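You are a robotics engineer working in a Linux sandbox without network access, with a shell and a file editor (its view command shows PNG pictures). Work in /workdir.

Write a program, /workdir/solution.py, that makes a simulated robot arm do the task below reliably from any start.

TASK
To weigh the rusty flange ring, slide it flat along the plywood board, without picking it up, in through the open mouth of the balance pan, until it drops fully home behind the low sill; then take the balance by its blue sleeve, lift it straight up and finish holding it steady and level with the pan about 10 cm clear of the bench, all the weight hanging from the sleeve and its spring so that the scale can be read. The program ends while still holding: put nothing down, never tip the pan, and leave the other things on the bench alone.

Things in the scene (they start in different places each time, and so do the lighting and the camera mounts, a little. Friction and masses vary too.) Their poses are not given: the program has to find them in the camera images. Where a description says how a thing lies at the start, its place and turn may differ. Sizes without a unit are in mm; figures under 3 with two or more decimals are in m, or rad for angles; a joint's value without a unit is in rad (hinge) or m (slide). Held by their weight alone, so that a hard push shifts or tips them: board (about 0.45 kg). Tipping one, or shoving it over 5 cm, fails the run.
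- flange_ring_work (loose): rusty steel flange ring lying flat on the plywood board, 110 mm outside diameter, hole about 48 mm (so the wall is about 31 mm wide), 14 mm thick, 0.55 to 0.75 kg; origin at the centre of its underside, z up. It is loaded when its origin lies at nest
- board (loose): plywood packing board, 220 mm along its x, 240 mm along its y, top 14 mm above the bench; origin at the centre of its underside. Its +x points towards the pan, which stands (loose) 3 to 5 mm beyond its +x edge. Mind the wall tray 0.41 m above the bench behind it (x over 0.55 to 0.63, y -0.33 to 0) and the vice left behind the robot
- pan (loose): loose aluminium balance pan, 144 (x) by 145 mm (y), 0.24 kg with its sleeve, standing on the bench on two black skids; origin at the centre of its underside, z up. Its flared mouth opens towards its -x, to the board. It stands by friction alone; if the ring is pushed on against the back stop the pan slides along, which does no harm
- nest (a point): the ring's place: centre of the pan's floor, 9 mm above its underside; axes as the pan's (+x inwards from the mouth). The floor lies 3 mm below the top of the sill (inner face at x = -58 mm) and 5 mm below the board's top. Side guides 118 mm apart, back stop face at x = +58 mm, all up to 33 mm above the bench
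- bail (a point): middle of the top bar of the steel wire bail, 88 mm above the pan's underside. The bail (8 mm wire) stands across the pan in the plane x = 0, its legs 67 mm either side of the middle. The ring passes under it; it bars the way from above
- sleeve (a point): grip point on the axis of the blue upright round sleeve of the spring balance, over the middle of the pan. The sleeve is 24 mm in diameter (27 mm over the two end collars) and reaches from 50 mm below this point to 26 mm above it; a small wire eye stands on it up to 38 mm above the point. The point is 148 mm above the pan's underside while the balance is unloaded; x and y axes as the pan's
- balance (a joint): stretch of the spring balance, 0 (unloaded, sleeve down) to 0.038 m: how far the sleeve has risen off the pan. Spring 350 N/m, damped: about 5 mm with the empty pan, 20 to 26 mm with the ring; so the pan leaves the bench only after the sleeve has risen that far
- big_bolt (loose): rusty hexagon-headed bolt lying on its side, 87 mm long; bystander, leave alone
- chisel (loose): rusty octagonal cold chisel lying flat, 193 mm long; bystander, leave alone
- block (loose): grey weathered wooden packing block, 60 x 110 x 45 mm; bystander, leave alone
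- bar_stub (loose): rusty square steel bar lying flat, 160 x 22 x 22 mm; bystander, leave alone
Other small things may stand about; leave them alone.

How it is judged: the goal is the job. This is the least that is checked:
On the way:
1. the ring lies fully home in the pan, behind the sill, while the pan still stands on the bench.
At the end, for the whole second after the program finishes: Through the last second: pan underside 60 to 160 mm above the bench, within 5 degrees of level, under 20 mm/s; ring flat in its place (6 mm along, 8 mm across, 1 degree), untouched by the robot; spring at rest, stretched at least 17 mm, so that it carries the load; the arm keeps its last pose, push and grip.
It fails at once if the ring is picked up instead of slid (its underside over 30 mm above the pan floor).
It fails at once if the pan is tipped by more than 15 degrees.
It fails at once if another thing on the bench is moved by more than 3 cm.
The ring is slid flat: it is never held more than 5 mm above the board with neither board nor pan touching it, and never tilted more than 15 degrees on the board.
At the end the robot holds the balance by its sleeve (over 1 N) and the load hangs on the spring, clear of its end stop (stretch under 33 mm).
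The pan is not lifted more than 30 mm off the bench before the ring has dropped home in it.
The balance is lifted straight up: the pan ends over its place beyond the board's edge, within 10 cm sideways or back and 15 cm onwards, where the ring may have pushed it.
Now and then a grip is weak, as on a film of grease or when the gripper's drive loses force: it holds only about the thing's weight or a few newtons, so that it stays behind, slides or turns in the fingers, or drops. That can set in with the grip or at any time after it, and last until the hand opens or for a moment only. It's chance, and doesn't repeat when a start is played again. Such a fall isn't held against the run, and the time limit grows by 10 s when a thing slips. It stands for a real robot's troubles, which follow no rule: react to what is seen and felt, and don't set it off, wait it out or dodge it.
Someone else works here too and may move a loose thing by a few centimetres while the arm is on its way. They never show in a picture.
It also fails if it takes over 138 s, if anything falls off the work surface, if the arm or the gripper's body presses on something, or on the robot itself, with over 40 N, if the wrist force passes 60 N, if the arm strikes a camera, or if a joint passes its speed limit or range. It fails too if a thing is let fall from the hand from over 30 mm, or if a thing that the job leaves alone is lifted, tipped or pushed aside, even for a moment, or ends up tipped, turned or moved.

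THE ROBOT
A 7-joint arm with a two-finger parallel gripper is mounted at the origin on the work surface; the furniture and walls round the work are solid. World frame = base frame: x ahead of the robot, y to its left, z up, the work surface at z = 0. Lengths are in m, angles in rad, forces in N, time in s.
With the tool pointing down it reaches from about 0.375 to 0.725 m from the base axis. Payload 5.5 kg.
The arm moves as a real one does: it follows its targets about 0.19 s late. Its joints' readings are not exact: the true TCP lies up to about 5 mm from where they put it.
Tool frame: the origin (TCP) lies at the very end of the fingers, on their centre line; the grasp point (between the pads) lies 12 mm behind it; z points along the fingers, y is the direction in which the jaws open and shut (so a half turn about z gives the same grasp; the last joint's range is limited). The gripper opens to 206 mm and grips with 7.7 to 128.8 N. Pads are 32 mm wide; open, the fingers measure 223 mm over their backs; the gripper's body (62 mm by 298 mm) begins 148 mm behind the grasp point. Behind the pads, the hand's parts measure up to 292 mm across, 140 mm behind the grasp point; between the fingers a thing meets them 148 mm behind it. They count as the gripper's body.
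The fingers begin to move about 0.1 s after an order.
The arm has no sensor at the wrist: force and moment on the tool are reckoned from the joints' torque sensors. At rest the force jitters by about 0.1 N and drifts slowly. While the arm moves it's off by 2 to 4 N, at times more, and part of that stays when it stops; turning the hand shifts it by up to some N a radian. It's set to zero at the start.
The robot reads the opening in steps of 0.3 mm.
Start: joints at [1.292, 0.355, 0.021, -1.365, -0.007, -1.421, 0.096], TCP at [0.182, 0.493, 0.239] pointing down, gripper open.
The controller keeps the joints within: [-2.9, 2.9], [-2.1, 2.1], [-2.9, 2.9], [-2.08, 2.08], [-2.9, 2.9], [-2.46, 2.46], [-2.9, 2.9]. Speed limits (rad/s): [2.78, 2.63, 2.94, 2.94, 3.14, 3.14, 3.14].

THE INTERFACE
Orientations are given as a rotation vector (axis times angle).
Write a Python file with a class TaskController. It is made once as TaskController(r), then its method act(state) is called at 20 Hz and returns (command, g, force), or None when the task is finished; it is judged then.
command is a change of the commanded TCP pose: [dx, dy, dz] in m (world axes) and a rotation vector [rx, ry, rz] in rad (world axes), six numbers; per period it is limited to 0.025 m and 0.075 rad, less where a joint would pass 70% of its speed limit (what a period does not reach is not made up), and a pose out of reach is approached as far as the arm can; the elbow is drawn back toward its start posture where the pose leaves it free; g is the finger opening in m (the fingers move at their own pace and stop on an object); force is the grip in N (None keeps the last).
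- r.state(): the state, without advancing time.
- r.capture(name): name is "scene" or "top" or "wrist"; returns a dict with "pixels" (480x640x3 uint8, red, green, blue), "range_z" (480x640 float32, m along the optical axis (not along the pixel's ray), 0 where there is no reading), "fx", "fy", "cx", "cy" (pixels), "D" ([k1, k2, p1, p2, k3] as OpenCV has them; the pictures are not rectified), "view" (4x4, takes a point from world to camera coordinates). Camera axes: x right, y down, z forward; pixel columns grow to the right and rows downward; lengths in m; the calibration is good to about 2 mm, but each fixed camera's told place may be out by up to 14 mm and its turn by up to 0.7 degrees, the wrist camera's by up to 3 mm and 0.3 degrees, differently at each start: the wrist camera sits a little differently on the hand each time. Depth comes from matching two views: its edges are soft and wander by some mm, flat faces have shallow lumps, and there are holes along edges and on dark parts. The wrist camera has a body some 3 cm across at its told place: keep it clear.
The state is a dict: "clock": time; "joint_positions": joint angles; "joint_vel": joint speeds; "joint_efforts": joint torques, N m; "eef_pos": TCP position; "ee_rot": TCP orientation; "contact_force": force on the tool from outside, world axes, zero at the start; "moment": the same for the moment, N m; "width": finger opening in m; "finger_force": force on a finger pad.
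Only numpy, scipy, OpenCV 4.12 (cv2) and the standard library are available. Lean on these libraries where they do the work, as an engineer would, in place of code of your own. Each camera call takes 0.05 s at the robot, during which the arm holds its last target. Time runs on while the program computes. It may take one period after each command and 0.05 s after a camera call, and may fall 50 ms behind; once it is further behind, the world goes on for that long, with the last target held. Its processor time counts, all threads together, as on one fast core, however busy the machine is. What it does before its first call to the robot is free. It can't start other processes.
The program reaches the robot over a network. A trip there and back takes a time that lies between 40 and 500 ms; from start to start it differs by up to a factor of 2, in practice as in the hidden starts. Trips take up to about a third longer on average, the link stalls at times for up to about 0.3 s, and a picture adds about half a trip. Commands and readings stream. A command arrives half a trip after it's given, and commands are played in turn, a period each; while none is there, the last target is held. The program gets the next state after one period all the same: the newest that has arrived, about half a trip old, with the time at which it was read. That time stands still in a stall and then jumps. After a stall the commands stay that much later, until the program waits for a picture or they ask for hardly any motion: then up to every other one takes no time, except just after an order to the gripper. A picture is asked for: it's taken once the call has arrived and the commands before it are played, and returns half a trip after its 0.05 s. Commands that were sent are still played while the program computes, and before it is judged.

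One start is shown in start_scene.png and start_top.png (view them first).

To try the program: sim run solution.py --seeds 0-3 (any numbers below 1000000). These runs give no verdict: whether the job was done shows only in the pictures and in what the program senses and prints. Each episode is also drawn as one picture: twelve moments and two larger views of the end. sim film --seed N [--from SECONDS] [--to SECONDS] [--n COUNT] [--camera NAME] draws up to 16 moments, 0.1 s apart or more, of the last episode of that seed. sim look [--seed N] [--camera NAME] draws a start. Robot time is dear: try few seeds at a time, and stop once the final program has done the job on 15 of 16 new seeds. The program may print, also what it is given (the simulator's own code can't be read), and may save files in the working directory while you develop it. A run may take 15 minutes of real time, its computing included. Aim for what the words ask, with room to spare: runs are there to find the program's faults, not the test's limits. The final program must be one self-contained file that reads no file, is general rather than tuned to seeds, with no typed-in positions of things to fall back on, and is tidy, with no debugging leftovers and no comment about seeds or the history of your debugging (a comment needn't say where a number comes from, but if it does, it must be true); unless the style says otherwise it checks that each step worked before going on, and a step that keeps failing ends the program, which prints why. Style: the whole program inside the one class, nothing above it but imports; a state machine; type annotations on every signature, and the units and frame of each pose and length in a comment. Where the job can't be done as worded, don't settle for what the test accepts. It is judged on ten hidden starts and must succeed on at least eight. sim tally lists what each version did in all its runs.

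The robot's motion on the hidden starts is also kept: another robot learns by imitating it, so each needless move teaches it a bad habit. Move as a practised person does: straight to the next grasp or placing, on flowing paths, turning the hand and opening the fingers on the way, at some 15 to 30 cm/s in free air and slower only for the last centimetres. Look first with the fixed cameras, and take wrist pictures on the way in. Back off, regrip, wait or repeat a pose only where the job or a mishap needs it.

```bash
cd /workdir; ls -la; sim --help; nproc
```

View /workdir/start_scene.png

View /workdir/start_top.png

```text
total 816
drwxr-xr-x  3 agent agent   4096 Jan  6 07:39 .
drwxr-xr-x 23 root  root    4096 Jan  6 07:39 ..
drwxr-xr-x  2 agent agent   4096 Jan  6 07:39 pics
-rw-r--r--  1 agent agent 344552 Jan  1  1970 start_scene.png
-rw-r--r--  1 agent agent 473601 Jan  1  1970 start_top.png
usage: sim [-h] {run,look,film,tally} ...

positional arguments:
  {run,look,film,tally}

options:
  -h, --help            show this help message and exit
4
```

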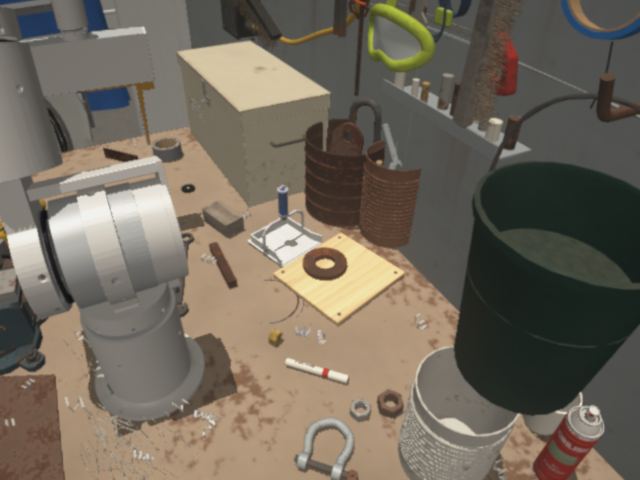

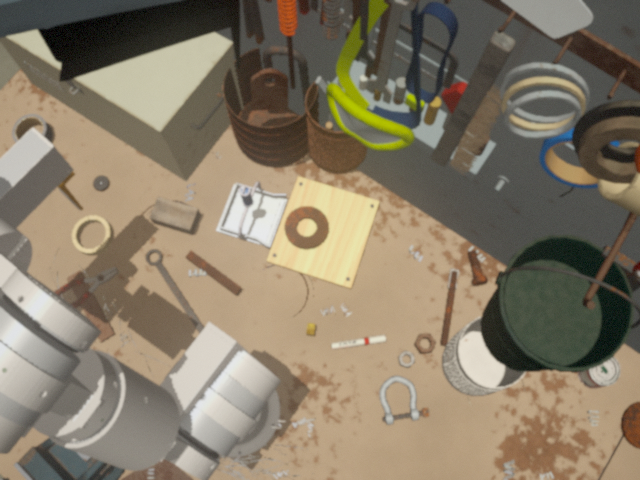

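```bash
cd /workdir; ls -la pics; for c in run look film tally; do sim $c --help; done; python3 -c "import sys,numpy,scipy;print(sys.version,numpy.__version__,scipy.__version__)"; python3 -c "import matplotlib; print(matplotlib.__version__)"; sim tally
```

```text
total 8
drwxr-xr-x 2 agent agent 4096 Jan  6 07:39 .
drwxr-xr-x 3 agent agent 4096 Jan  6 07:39 ..
usage: sim run [-h] [--seeds SEEDS] [--film] program

positional arguments:
  program

options:
  -h, --help     show this help message and exit
  --seeds SEEDS
  --film
usage: sim look [-h] [--seed SEED] [--camera CAMERA]

options:
  -h, --help       show this help message and exit
  --seed SEED
  --camera CAMERA
usage: sim film [-h] [--seed SEED] [--from START] [--to STOP] [--n N]
                [--camera CAMERA]

options:
  -h, --help       show this help message and exit
  --seed SEED
  --from START
  --to STOP
  --n N
  --camera CAMERA
usage: sim tally [-h] [program]

positional arguments:
  program

options:
  -h, --help  show this help message and exit
3.13.15 (main, Aug  5 2026, 12:25:43) [GCC 15.3.0] 2.3.5 1.16.1
no runs yet
Traceback (most recent call last):
  File "<string>", line 1, in <module>
    import matplotlib; print(matplotlib.__version__)
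    ^^^^^^^^^^^^^^^^^
ModuleNotFoundError: No module named 'matplotlib'
```

```bash
cd /workdir; mkdir -p data; cat > probe.py <<'E'
import numpy as np, pickle, time, os
class TaskController:
    def __init__(s, r):
        s.r=r
    def act(s, st):
        d={'state':st}
        for n in ('top','scene','wrist'):
            d[n]=s.r.capture(n); print(n, s.r.state()['clock'])
        print(st)
        k=len([f for f in os.listdir('/workdir/data') if f.startswith('start')])
        pickle.dump(d,open('/workdir/data/start_%d_%d.pkl'%(k,os.getpid()),'wb'))
        return None
E
sim run probe.py --seeds 0-5; ls data pics
```

```text
seed 0: ran (2.73 s)
  peaks (forces smoothed over 0.04 s; joint_speed as a share of its limit): {'wrist_N': 0.1, 'joint_speed': 0.0}
  printed:
    top 0.325
    scene 0.7917
    wrist 1.2417
    {'clock': 0.0, 'joint_positions': array([ 1.29149879,  0.3551734 ,  0.02125923, -1.36592584, -0.00733337,
           -1.4215048 ,  0.0955023 ]), 'joint_vel': array([-2.36981669e-03, -1.04397836e-03, -2.17522233e-03, -8.77613127e-05,
            9.36338029e-04,  3.54418871e-03,  2.18350288e-04]), 'joint_efforts': array([-3.89702845e-02, -7.32797950e+01, -3.54031139e+00,  3.79177609e+01,
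           -2.12257607e+00,  5.11781316e-02,  3.74189271e-02]), 'eef_pos': array([0.18170157, 0.49215203, 0.23810347]), 'ee_rot': array([ 2.57726538e+00,  1.79560240e+00, -1.26167797e-03]), 'contact_force': array([0., 0., 0.]), 'moment': array([-0.00156828, -0.00101442, -0.00235895]), 'finger_force': 0.0, 'width': 0.205534}
seed 1: ran (3.26 s)
  peaks (forces smoothed over 0.04 s; joint_speed as a share of its limit): {'wrist_N': 0.1, 'joint_speed': 0.0}
  printed:
    top 0.475
    scene 1.0333
    wrist 1.65
    {'clock': 0.0, 'joint_positions': array([ 1.29150026,  0.35517475,  0.02125718, -1.3659273 , -0.00733295,
           -1.42150091,  0.09549939]), 'joint_vel': array([-0.00201833, -0.00015133,  0.00241057,  0.0019916 ,  0.00123805,
            0.00171971,  0.00090697]), 'joint_efforts': array([-3.34998233e-02, -7.32390896e+01, -3.52074281e+00,  3.79662162e+01,
           -2.08631619e+00,  6.68118672e-02,  3.67815896e-02]), 'eef_pos': array([0.18170185, 0.4921527 , 0.23810231]), 'ee_rot': array([ 2.57726362e+00,  1.79560577e+00, -1.26012901e-03]), 'contact_force': array([0., 0., 0.]), 'moment': array([ 0.00232783, -0.00532597,  0.00157574]), 'finger_force': 0.0, 'width': 0.205534}
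seed 2: ran (2.83 s)
  peaks (forces smoothed over 0.04 s; joint_speed as a share of its limit): {'wrist_N': 0.1, 'joint_speed': 0.0}
  printed:
    top 0.3167
    scene 0.8667
    wrist 1.3583
    {'clock': 0.0, 'joint_positions': array([ 1.29150224,  0.3551748 ,  0.02125812, -1.36592598, -0.00733455,
           -1.42149973,  0.09550037]), 'joint_vel': array([ 0.00153214,  0.00080768,  0.00125585, -0.00184007,  0.00094134,
            0.00049328,  0.00016398]), 'joint_efforts': array([-3.97046260e-02, -7.32764525e+01, -3.58158029e+00,  3.79173169e+01,
           -2.11142439e+00,  5.39407510e-02, -6.61042731e-03]), 'eef_pos': array([0.18170148, 0.49215434, 0.23810281]), 'ee_rot': array([ 2.57726225e+00,  1.79560886e+00, -1.25590379e-03]), 'contact_force': array([0., 0., 0.]), 'moment': array([ 0.00058626,  0.00305854, -0.0016658 ]), 'finger_force': 0.0, 'width': 0.205534}
seed 3: ran (2.59 s)
  peaks (forces smoothed over 0.04 s; joint_speed as a share of its limit): {'wrist_N': 0.1, 'joint_speed': 0.0}
  printed:
    top 0.3083
    scene 0.6833
    wrist 1.175
    {'clock': 0.0, 'joint_positions': array([ 1.29150081,  0.35517453,  0.02125665, -1.36592614, -0.00733097,
           -1.42150169,  0.09550084]), 'joint_vel': array([ 0.00027749,  0.00128206, -0.00065893, -0.00128043, -0.00022317,
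           -0.00156726, -0.00014947]), 'joint_efforts': array([ 1.62199204e-03, -7.32590699e+01, -3.56032843e+00,  3.78801426e+01,
           -2.11248265e+00,  7.75672020e-02,  4.52769861e-02]), 'eef_pos': array([0.181701  , 0.49215313, 0.23810274]), 'ee_rot': array([ 2.57726656e+00,  1.79560459e+00, -1.26121587e-03]), 'contact_force': array([0., 0., 0.]), 'moment': array([-0.00154927, -0.00215377, -0.00329349]), 'finger_force': 0.0, 'width': 0.205534}
seed 4: ran (2.84 s)
  peaks (forces smoothed over 0.04 s; joint_speed as a share of its limit): {'wrist_N': 0.1, 'joint_speed': 0.0}
  printed:
    top 0.3833
    scene 0.9333
    wrist 1.4
    {'clock': 0.0, 'joint_positions': array([ 1.29150061,  0.35517481,  0.02125771, -1.36592496, -0.00733264,
           -1.42150179,  0.09549764]), 'joint_vel': array([-0.00066116, -0.00111589, -0.00128807,  0.00047911,  0.00069869,
           -0.00058625, -0.0001557 ]), 'joint_efforts': array([-2.50967768e-02, -7.33093956e+01, -3.57520351e+00,  3.79247818e+01,
           -2.13100006e+00,  1.07528617e-01, -1.64713117e-02]), 'eef_pos': array([0.1817015 , 0.49215371, 0.23810307]), 'ee_rot': array([ 2.57726240e+00,  1.79560976e+00, -1.25894160e-03]), 'contact_force': array([0., 0., 0.]), 'moment': array([ 0.00611738, -0.00439376,  0.00656937]), 'finger_force': 0.0, 'width': 0.205534}
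seed 5: ran (2.95 s)
  peaks (forces smoothed over 0.04 s; joint_speed as a share of its limit): {'wrist_N': 0.1, 'joint_speed': 0.0}
  printed:
    top 0.4833
    scene 1.0167
    wrist 1.4917
    {'clock': 0.0, 'joint_positions': array([ 1.29150093,  0.35517325,  0.02125732, -1.36592839, -0.00733236,
           -1.42150364,  0.0954972 ]), 'joint_vel': array([-0.00114514, -0.00217915,  0.00054633, -0.00012523,  0.00083632,
           -0.00313628, -0.00154929]), 'joint_efforts': array([-8.11864542e-03, -7.33192823e+01, -3.53789635e+00,  3.78614061e+01,
           -2.13834545e+00,  4.38316244e-02,  5.40301962e-02]), 'eef_pos': array([0.18170075, 0.49215127, 0.23810266]), 'ee_rot': array([ 2.57726015e+00,  1.79560894e+00, -1.26350343e-03]), 'contact_force': array([0., 0., 0.]), 'moment': array([-0.00051699,  0.00138382,  0.00221827]), 'finger_force': 0.0, 'width': 0.205534}
6 run
data:
start_0_910.pkl
start_1_909.pkl
start_2_906.pkl
start_3_907.pkl
start_4_940.pkl
start_5_943.pkl

pics:
```

```bash
cd /workdir; cat > v.py <<'E'
import pickle,glob,cv2,numpy as np
np.set_printoptions(precision=4,suppress=True,linewidth=150)
from scipy.spatial.transform import Rotation as R
fs=sorted(glob.glob('data/start_*'))
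for n in ('top','scene','wrist'):
    ims=[]
    for f in fs:
        d=pickle.load(open(f,'rb')); c=d[n]
        ims.append(c['pixels'][...,::-1])
        T=np.linalg.inv(c['view'])
        if f in fs[:2]:
            print(n,{k:c[k] for k in ('fx','fy','cx','cy','D')}, c.keys()); print(T)
            if n=='wrist':
                E=np.eye(4);E[:3,:3]=R.from_rotvec(d['state']['ee_rot']).as_matrix();E[:3,3]=d['state']['eef_pos']
                print(E);print(np.linalg.inv(E)@T)
    cv2.imwrite(f'pics/all_{n}.png',np.vstack([np.hstack(ims[:3]),np.hstack(ims[3:6])]))
E
python3 v.py
```

View /workdir/pics/all_top.png

View /workdir/pics/all_scene.png

View /workdir/pics/all_wrist.png

```text
top {'fx': 655.952909916421, 'fy': 655.952909916421, 'cx': 319.55190759319146, 'cy': 236.61416064358653, 'D': array([-0.1497,  0.    ,  0.    ,  0.    ,  0.    ])} dict_keys(['pixels', 'range_z', 'fx', 'fy', 'cx', 'cy', 'D', 'view'])
[[ 0.4166 -0.8731  0.2532  0.0283]
 [-0.9091 -0.4008  0.1139 -0.2193]
 [ 0.002  -0.2777 -0.9607  1.5838]
 [ 0.      0.      0.      1.    ]]
top {'fx': 655.952909916421, 'fy': 655.952909916421, 'cx': 319.55190759319146, 'cy': 236.61416064358653, 'D': array([-0.1497,  0.    ,  0.    ,  0.    ,  0.    ])} dict_keys(['pixels', 'range_z', 'fx', 'fy', 'cx', 'cy', 'D', 'view'])
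[[ 0.3735 -0.8883  0.2672  0.014 ]
 [-0.9276 -0.3543  0.1188 -0.2193]
 [-0.0109 -0.2922 -0.9563  1.5906]
 [ 0.      0.      0.      1.    ]]
scene {'fx': 474.93977729685787, 'fy': 474.93977729685787, 'cx': 316.6494576166596, 'cy': 242.36827821910964, 'D': array([-0.0881,  0.    ,  0.    ,  0.    ,  0.    ])} dict_keys(['pixels', 'range_z', 'fx', 'fy', 'cx', 'cy', 'D', 'view'])
[[ 0.7583 -0.4078  0.5087 -0.13  ]
 [-0.6515 -0.5025  0.5684 -0.6361]
 [ 0.0238 -0.7624 -0.6467  0.8076]
 [ 0.      0.      0.      1.    ]]
scene {'fx': 474.93977729685787, 'fy': 474.93977729685787, 'cx': 316.6494576166596, 'cy': 242.36827821910964, 'D': array([-0.0881,  0.    ,  0.    ,  0.    ,  0.    ])} dict_keys(['pixels', 'range_z', 'fx', 'fy', 'cx', 'cy', 'D', 'view'])
[[ 0.7336 -0.4422  0.516  -0.1422]
 [-0.6796 -0.4755  0.5586 -0.6496]
 [-0.0016 -0.7605 -0.6494  0.8027]
 [ 0.      0.      0.      1.    ]]
wrist {'fx': 392.5443126190398, 'fy': 392.5443126190398, 'cx': 319.99127583958926, 'cy': 244.5081803663891, 'D': array([-0.0645,  0.    ,  0.    ,  0.    ,  0.    ])} dict_keys(['pixels', 'range_z', 'fx', 'fy', 'cx', 'cy', 'D', 'view'])
[[ 0.9383 -0.3385 -0.0704  0.2052]
 [-0.3458 -0.9182 -0.1933  0.5653]
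 [ 0.0007  0.2057 -0.9786  0.4948]
 [ 0.      0.      0.      1.    ]]
[[ 0.3464  0.9381 -0.0004  0.1817]
 [ 0.9381 -0.3464 -0.0009  0.4922]
 [-0.0009 -0.0001 -1.      0.2381]
 [ 0.      0.      0.      1.    ]]
[[ 0.0007 -0.9788 -0.2048  0.0765]
 [ 1.      0.0005  0.0009 -0.0033]
 [-0.0008 -0.2048  0.9788 -0.2567]
 [ 0.      0.      0.      1.    ]]
wrist {'fx': 392.5443126190398, 'fy': 392.5443126190398, 'cx': 319.99127583958926, 'cy': 244.5081803663891, 'D': array([-0.0645,  0.    ,  0.    ,  0.    ,  0.    ])} dict_keys(['pixels', 'range_z', 'fx', 'fy', 'cx', 'cy', 'D', 'view'])
[[ 0.9383 -0.3385 -0.0704  0.2052]
 [-0.3458 -0.9182 -0.1933  0.5653]
 [ 0.0007  0.2057 -0.9786  0.4948]
 [ 0.      0.      0.      1.    ]]
[[ 0.3464  0.9381 -0.0004  0.1817]
 [ 0.9381 -0.3464 -0.0009  0.4922]
 [-0.0009 -0.0001 -1.      0.2381]
 [ 0.      0.      0.      1.    ]]
[[ 0.0007 -0.9788 -0.2048  0.0765]
 [ 1.      0.0005  0.0009 -0.0033]
 [-0.0008 -0.2048  0.9788 -0.2567]
 [ 0.      0.      0.      1.    ]]
```

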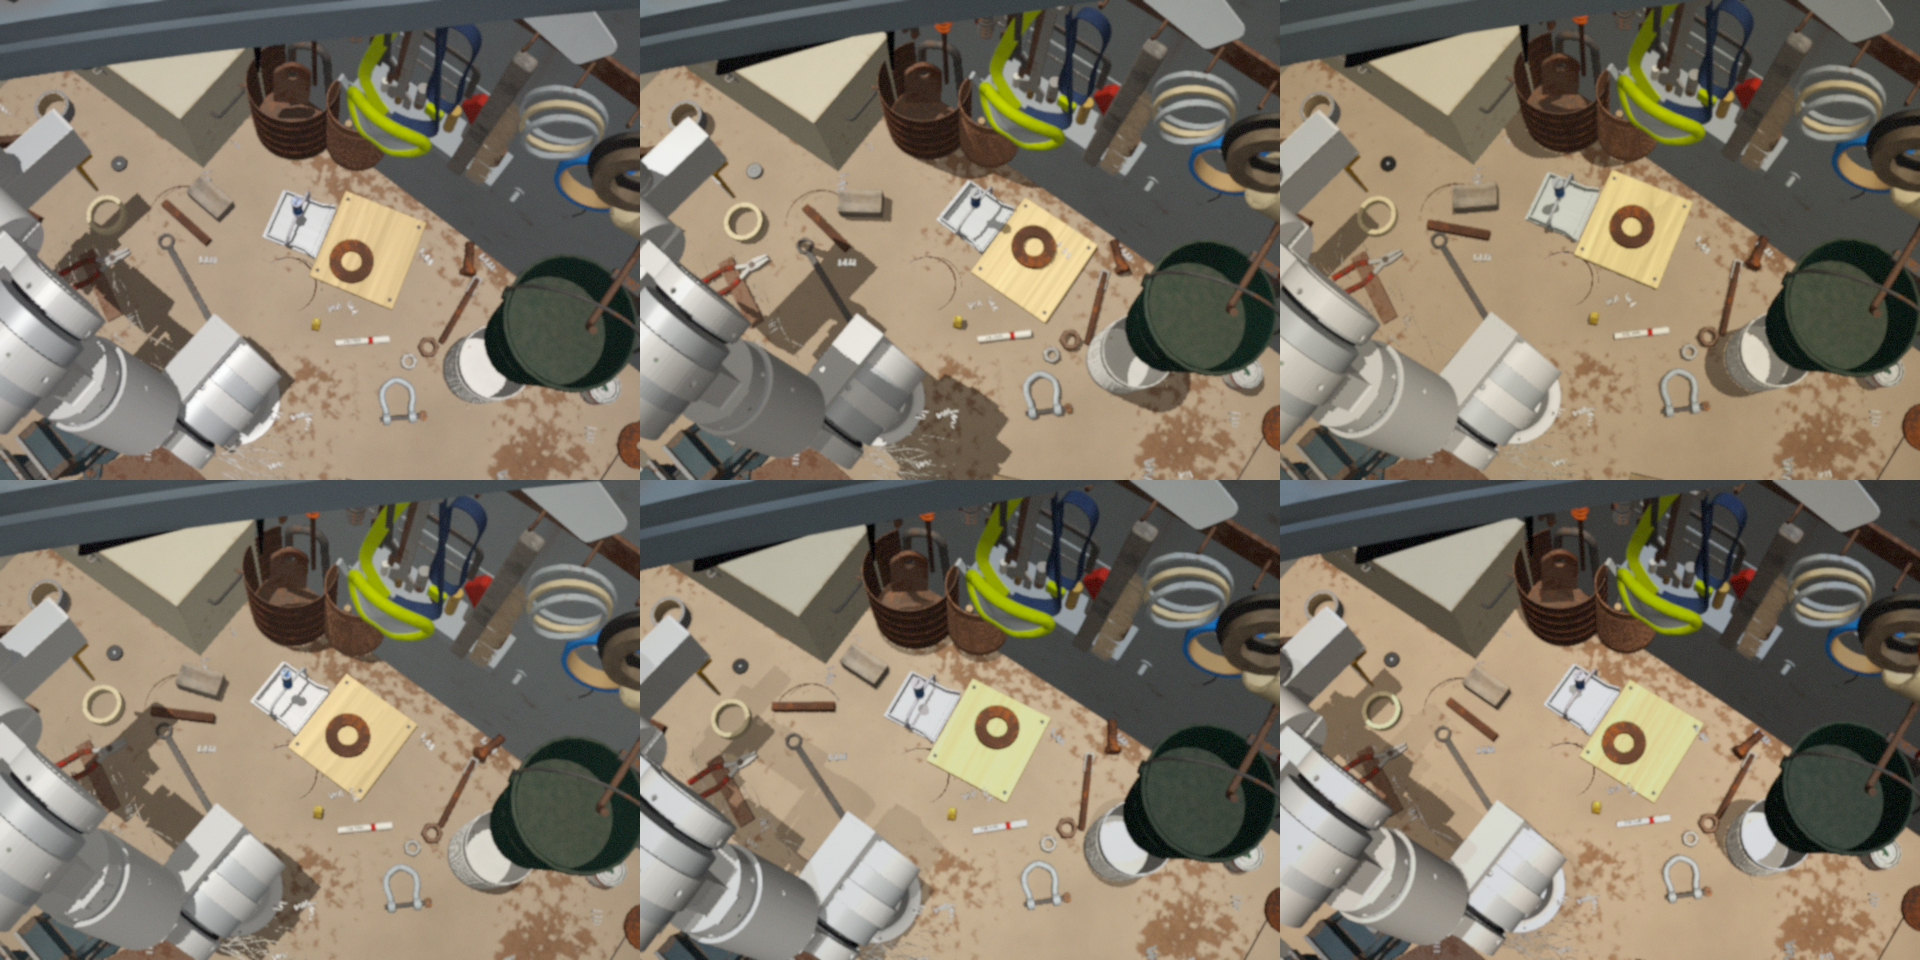

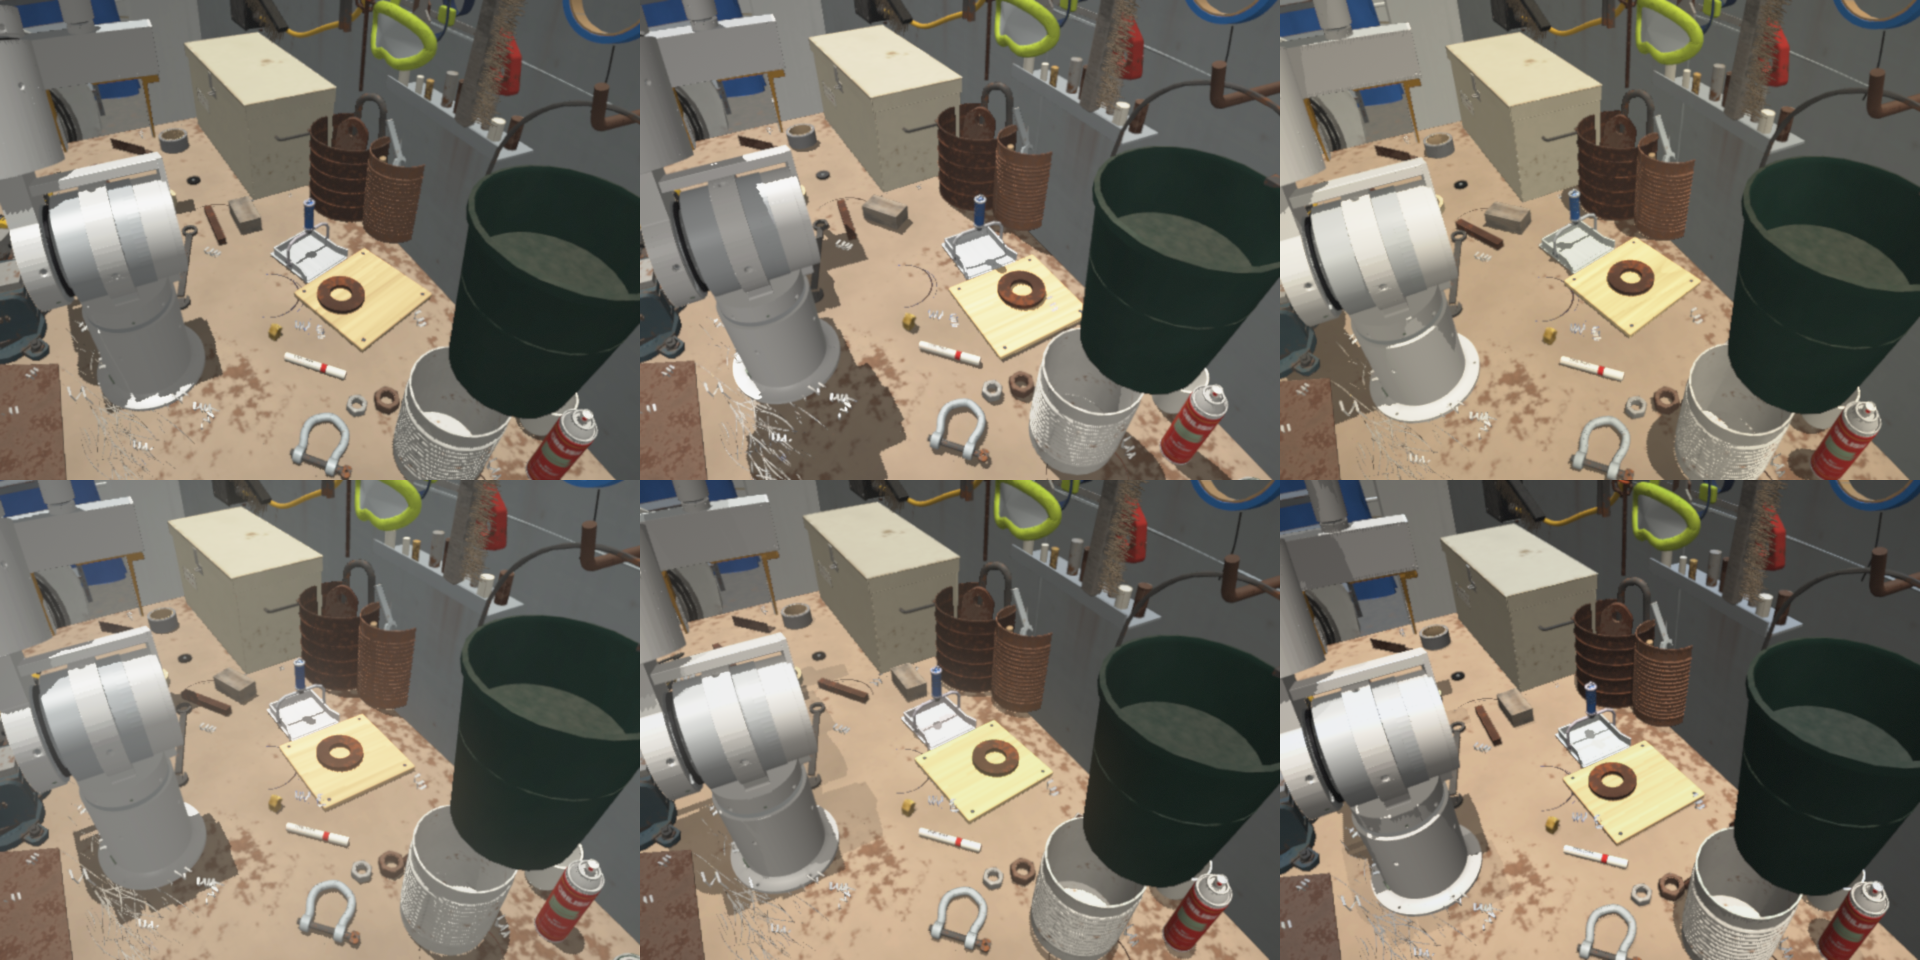

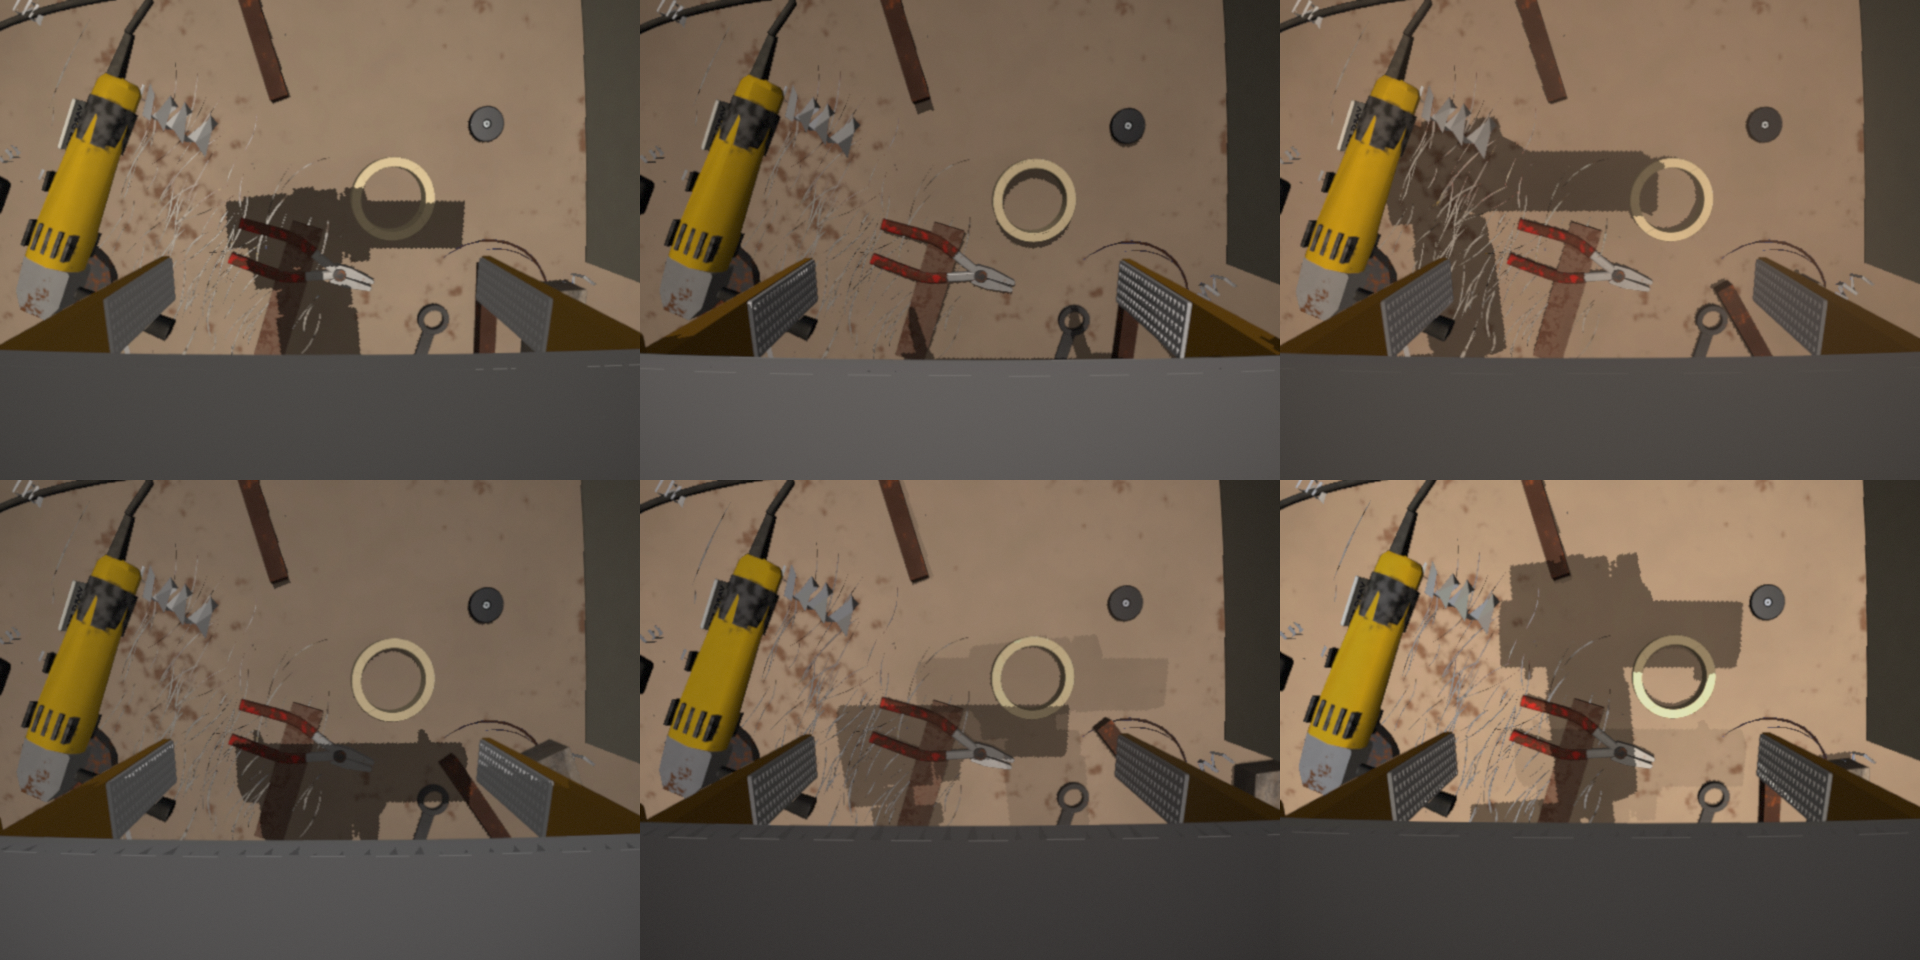

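```bash
cd /workdir; cat > lib.py <<'E'
import pickle,glob,cv2,numpy as np
from scipy.spatial.transform import Rotation as R
np.set_printoptions(precision=4,suppress=True,linewidth=150)
def cloud(c):
    K=np.array([[c['fx'],0,c['cx']],[0,c['fy'],c['cy']],[0,0,1]])
    u,v=np.meshgrid(np.arange(640.),np.arange(480.))
    n=cv2.undistortPoints(np.stack([u,v],-1).reshape(-1,1,2),K,np.array(c['D'])).reshape(480,640,2)
    z=c['range_z']; P=np.dstack([n*z[...,None],z]); T=np.linalg.inv(c['view'])
    return P@T[:3,:3].T+T[:3,3], z>0
def proj(c,P):
    K=np.array([[c['fx'],0,c['cx']],[0,c['fy'],c['cy']],[0,0,1]])
    Q=P.reshape(-1,3)@c['view'][:3,:3].T+c['view'][:3,3]
    n=Q[:,:2]/Q[:,2:]; r2=(n**2).sum(1,keepdims=True)
    n=n*(1+c['D'][0]*r2)
    return (n*[c['fx'],c['fy']]+[c['cx'],c['cy']]).reshape(*P.shape[:-1],2)
def ortho(c,z,x0,x1,y0,y1,res,img=None):
    X,Y=np.meshgrid(np.arange(x0,x1,res),np.arange(y1,y0,-res))
    uv=proj(c,np.dstack([X,Y,np.full_like(X,z)])).astype(np.float32)
    return cv2.remap(c['pixels'][...,::-1].copy() if img is None else img,uv[...,0],uv[...,1],cv2.INTER_LINEAR)
def hcol(z,ok,lo,hi):
    im=cv2.applyColorMap(np.clip((z-lo)/(hi-lo)*255,0,255).astype(np.uint8),cv2.COLORMAP_TURBO); im[~ok]=0; return im
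E
cat > v2.py <<'E'
from lib import *
fs=sorted(glob.glob('data/start_*'))
rows=[]
for f in fs[:3]:
    d=pickle.load(open(f,'rb')); row=[]
    for n in('top','scene'):
        c=d[n]; P,ok=cloud(c)
        row+= [ortho(c,.014,.2,.65,-.35,.25,.001), ortho(c,.014,.2,.65,-.35,.25,.001,hcol(P[...,2],ok,-.02,.06))]
    rows.append(np.hstack(row))
cv2.imwrite('pics/o.png',np.vstack(rows))
# whole-scene height map
H=np.full((800,700),-1.)
for f in fs[:1]:
    d=pickle.load(open(f,'rb'))
    for n in('top','scene'):
        P,ok=cloud(d[n]); P=P[ok]; P=P[P[:,2]<.9]
        i=((.8-P[:,1])/.002).astype(int); j=((P[:,0]+.4)/.002).astype(int); m=(i>=0)&(i<800)&(j>=0)&(j<700)
        np.maximum.at(H,(i[m],j[m]),P[m,2])
H=cv2.dilate(H,np.ones((2,2)))
im=hcol(H,H>-1,0,.9)
for x in np.arange(-.4,1,.1):
    cv2.line(im,(int((x+.4)/.002),0),(int((x+.4)/.002),800),(90,90,90)); cv2.putText(im,'%.1f'%x,(int((x+.4)/.002),12),0,.4,(255,255,255))
for y in np.arange(-.8,.8,.1):
    cv2.line(im,(0,int((.8-y)/.002)),(700,int((.8-y)/.002)),(90,90,90)); cv2.putText(im,'%.1f'%y,(0,int((.8-y)/.002)),0,.4,(255,255,255))
bar=hcol(np.linspace(.9,0,800)[:,None].repeat(30,1),np.ones((800,30),bool),0,.9)
for z in np.arange(0,.9,.1): cv2.putText(bar,'%.1f'%z,(0,int((.9-z)/.9*800)),0,.4,(0,0,0))
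cv2.imwrite('pics/h.png',cv2.resize(np.hstack([im,bar]),None,fx=1.5,fy=1.5))
E
python3 v2.py
```

View /workdir/pics/o.png

View /workdir/pics/h.png

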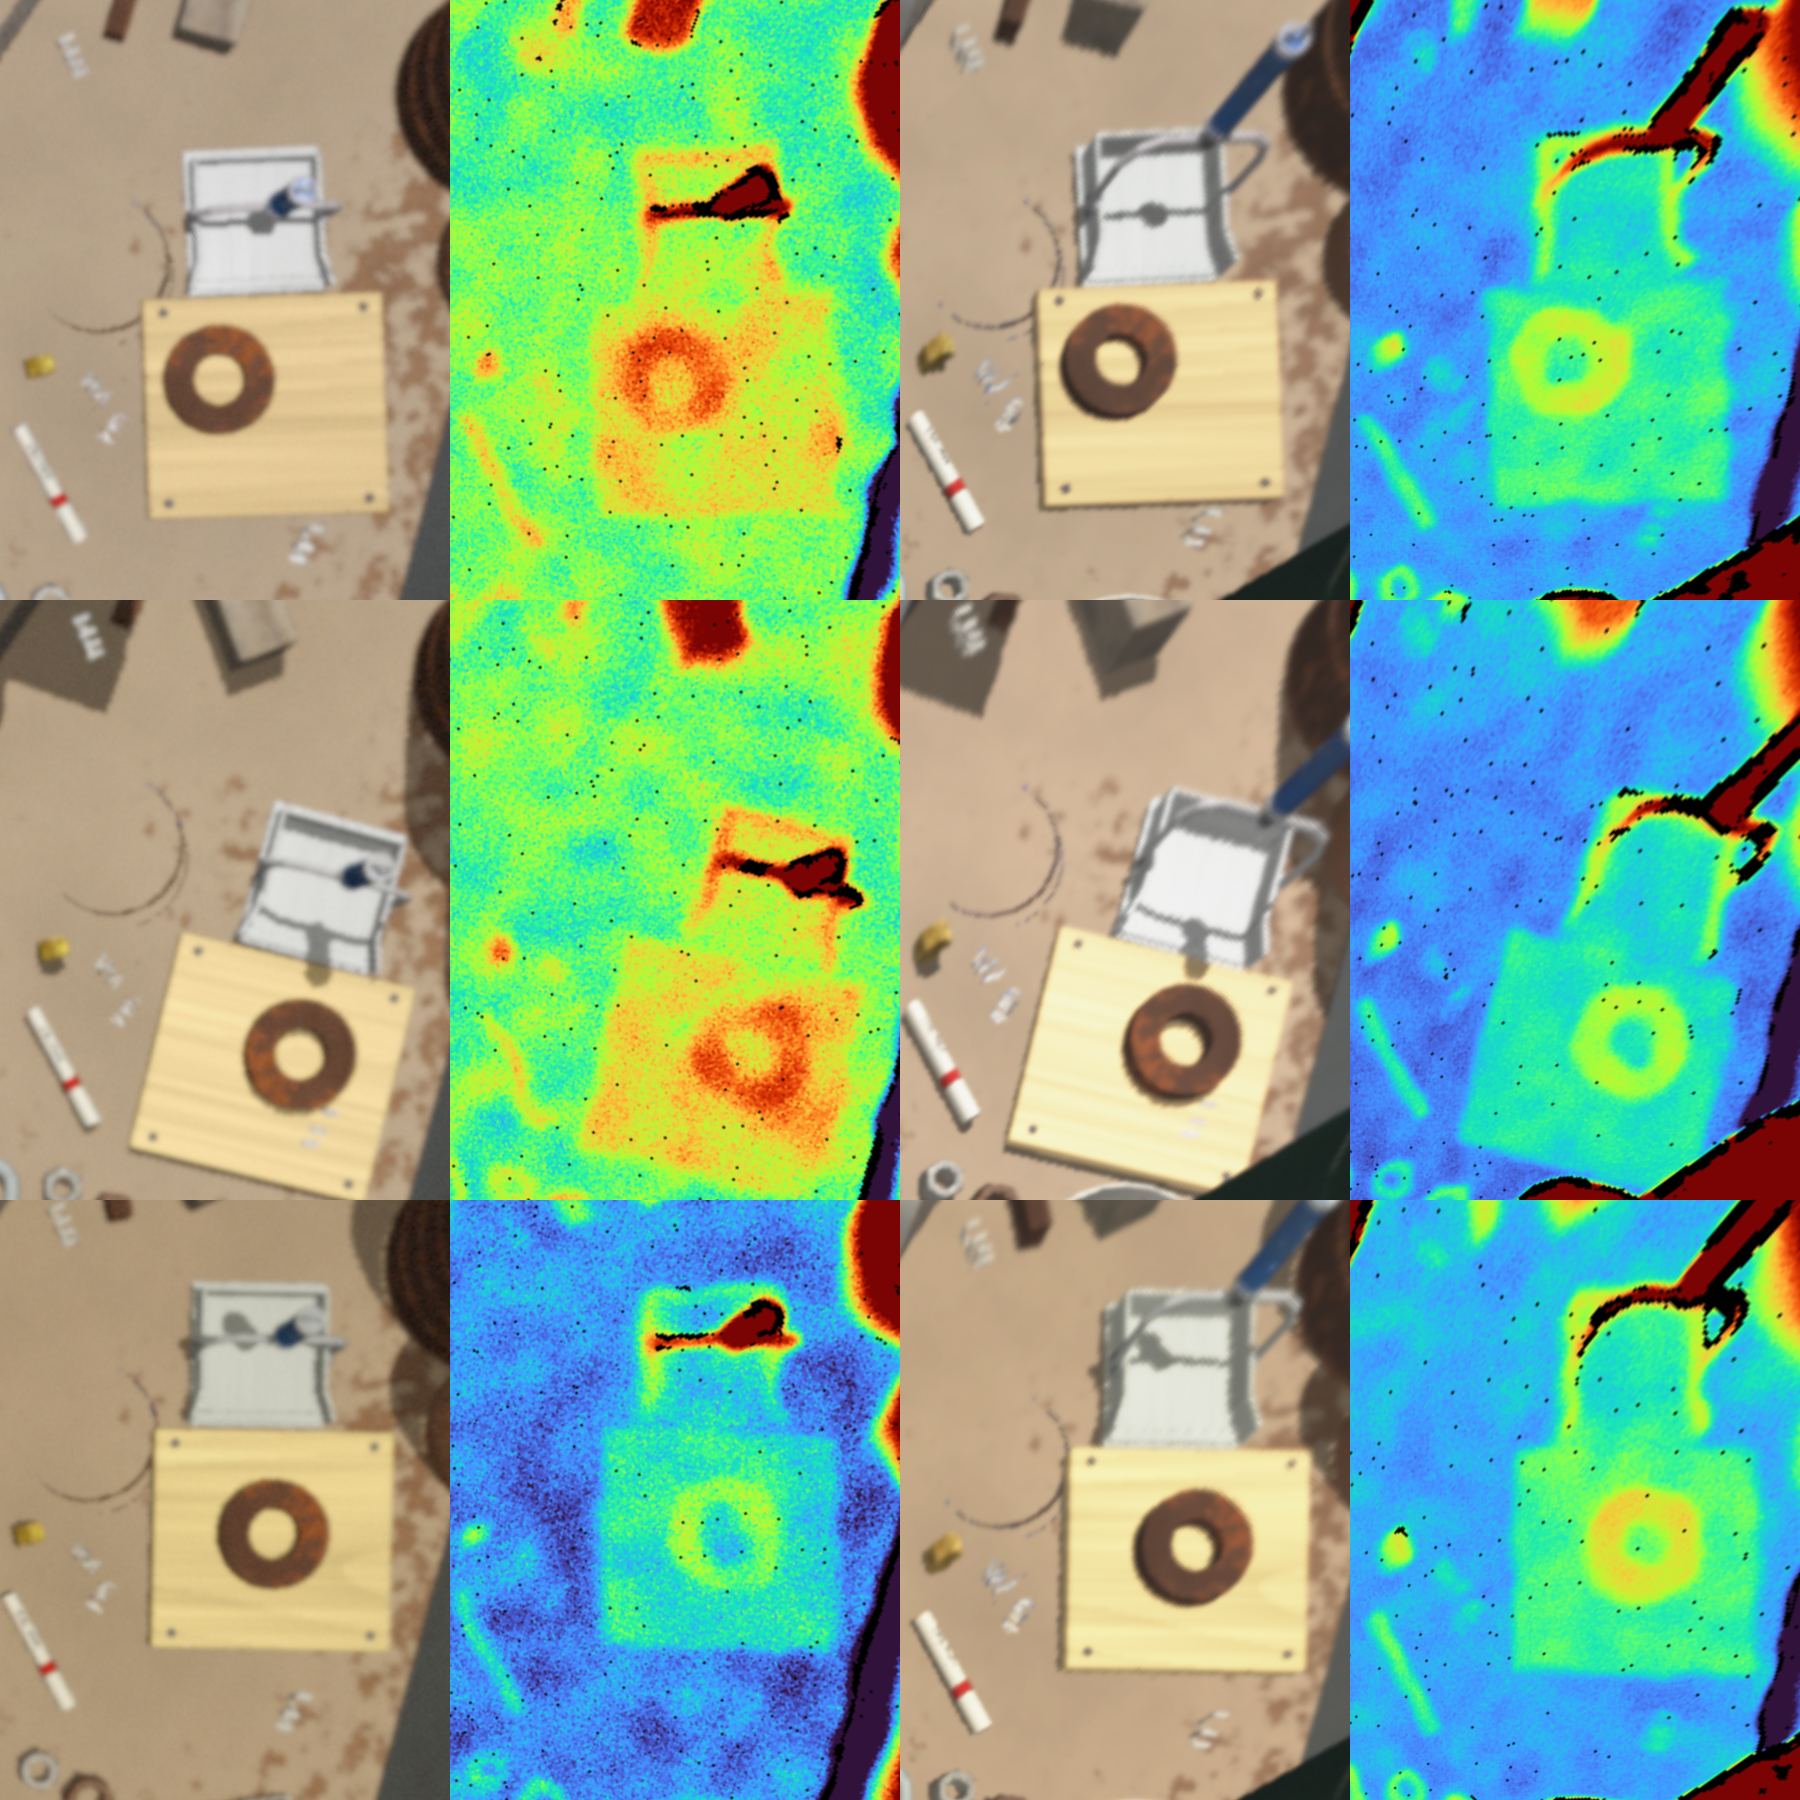

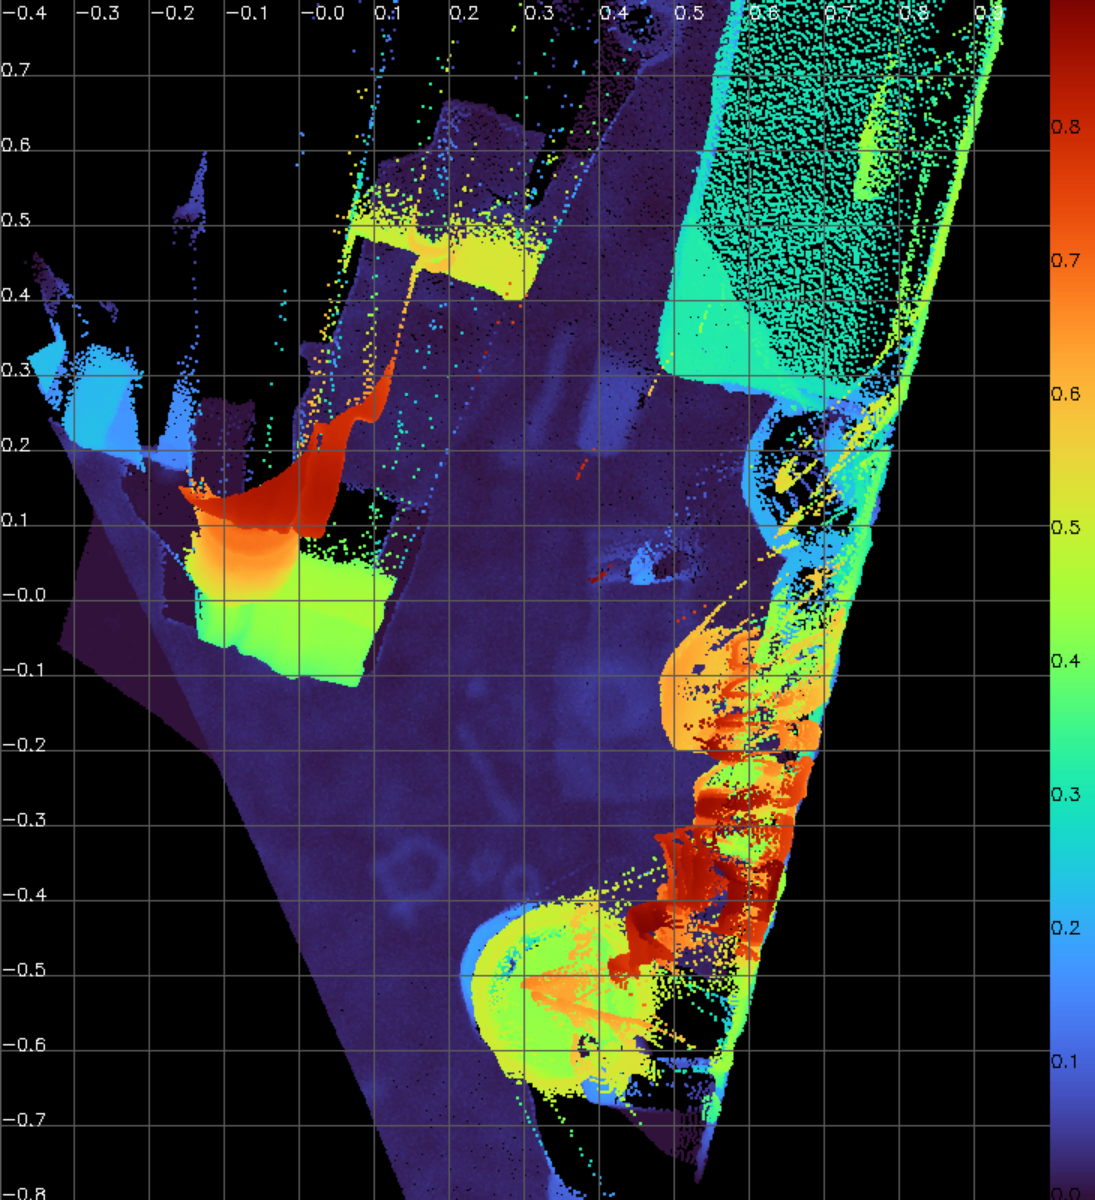

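```bash
cd /workdir; cat > v3.py <<'E'
from lib import *
fs=sorted(glob.glob('data/start_*'))
Ps=[];Cs=[]
for f in fs:
    d=pickle.load(open(f,'rb'))
    for n in('top','scene'):
        c=d[n];P,ok=cloud(c)
        z=c['range_z']; g=cv2.morphologyEx(z,cv2.MORPH_GRADIENT,np.ones((3,3)))
        ok&=g<.03
        m=ok&(P[...,0]>.2)&(P[...,0]<.55)&(abs(P[...,1])<.35)&(P[...,2]<.05)
        P[...,2]-=np.median(P[m][:,2])
        Ps.append(P[ok]);Cs.append(c['pixels'][ok][:,::-1])
P=np.vstack(Ps);C=np.vstack(Cs)
np.save('data/env.npy',P)
ims=[]
for z0,z1 in((.12,.2),(.2,.3),(.3,.38),(.38,.46),(.46,.52),(.52,.58),(.58,.66),(.66,.9)):
    im=np.full((600,400,3),255,np.uint8)
    for x in np.arange(.3,.9,.1):
        cv2.line(im,(int((x-.25)/.0015),0),(int((x-.25)/.0015),800),(190,190,190)); cv2.putText(im,'%.1f'%x,(int((x-.25)/.0015),12),0,.4,(0,0,0))
    for y in np.arange(-.5,.4,.1):
        cv2.line(im,(0,int((.4-y)/.0015)),(700,int((.4-y)/.0015)),(190,190,190)); cv2.putText(im,'%.1f'%y,(0,int((.4-y)/.0015)),0,.4,(0,0,0))
    i=((.4-P[:,1])/.0015).astype(int); j=((P[:,0]-.25)/.0015).astype(int); m=(i>=0)&(i<600)&(j>=0)&(j<400)&(P[:,2]>z0)&(P[:,2]<z1)
    im[i[m],j[m]]=C[m]; cv2.putText(im,f'z {z0}-{z1}',(40,40),0,.6,(0,0,255)); im[:,-1]=0
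    ims.append(im)
cv2.imwrite('pics/s.png',np.vstack([np.hstack(ims[:4]),np.hstack(ims[4:])]))
E
python3 v3.py; sim look --seed 1 --camera xx
```

View /workdir/pics/s.png

```text
refused: cameras: scene, top, wrist
```

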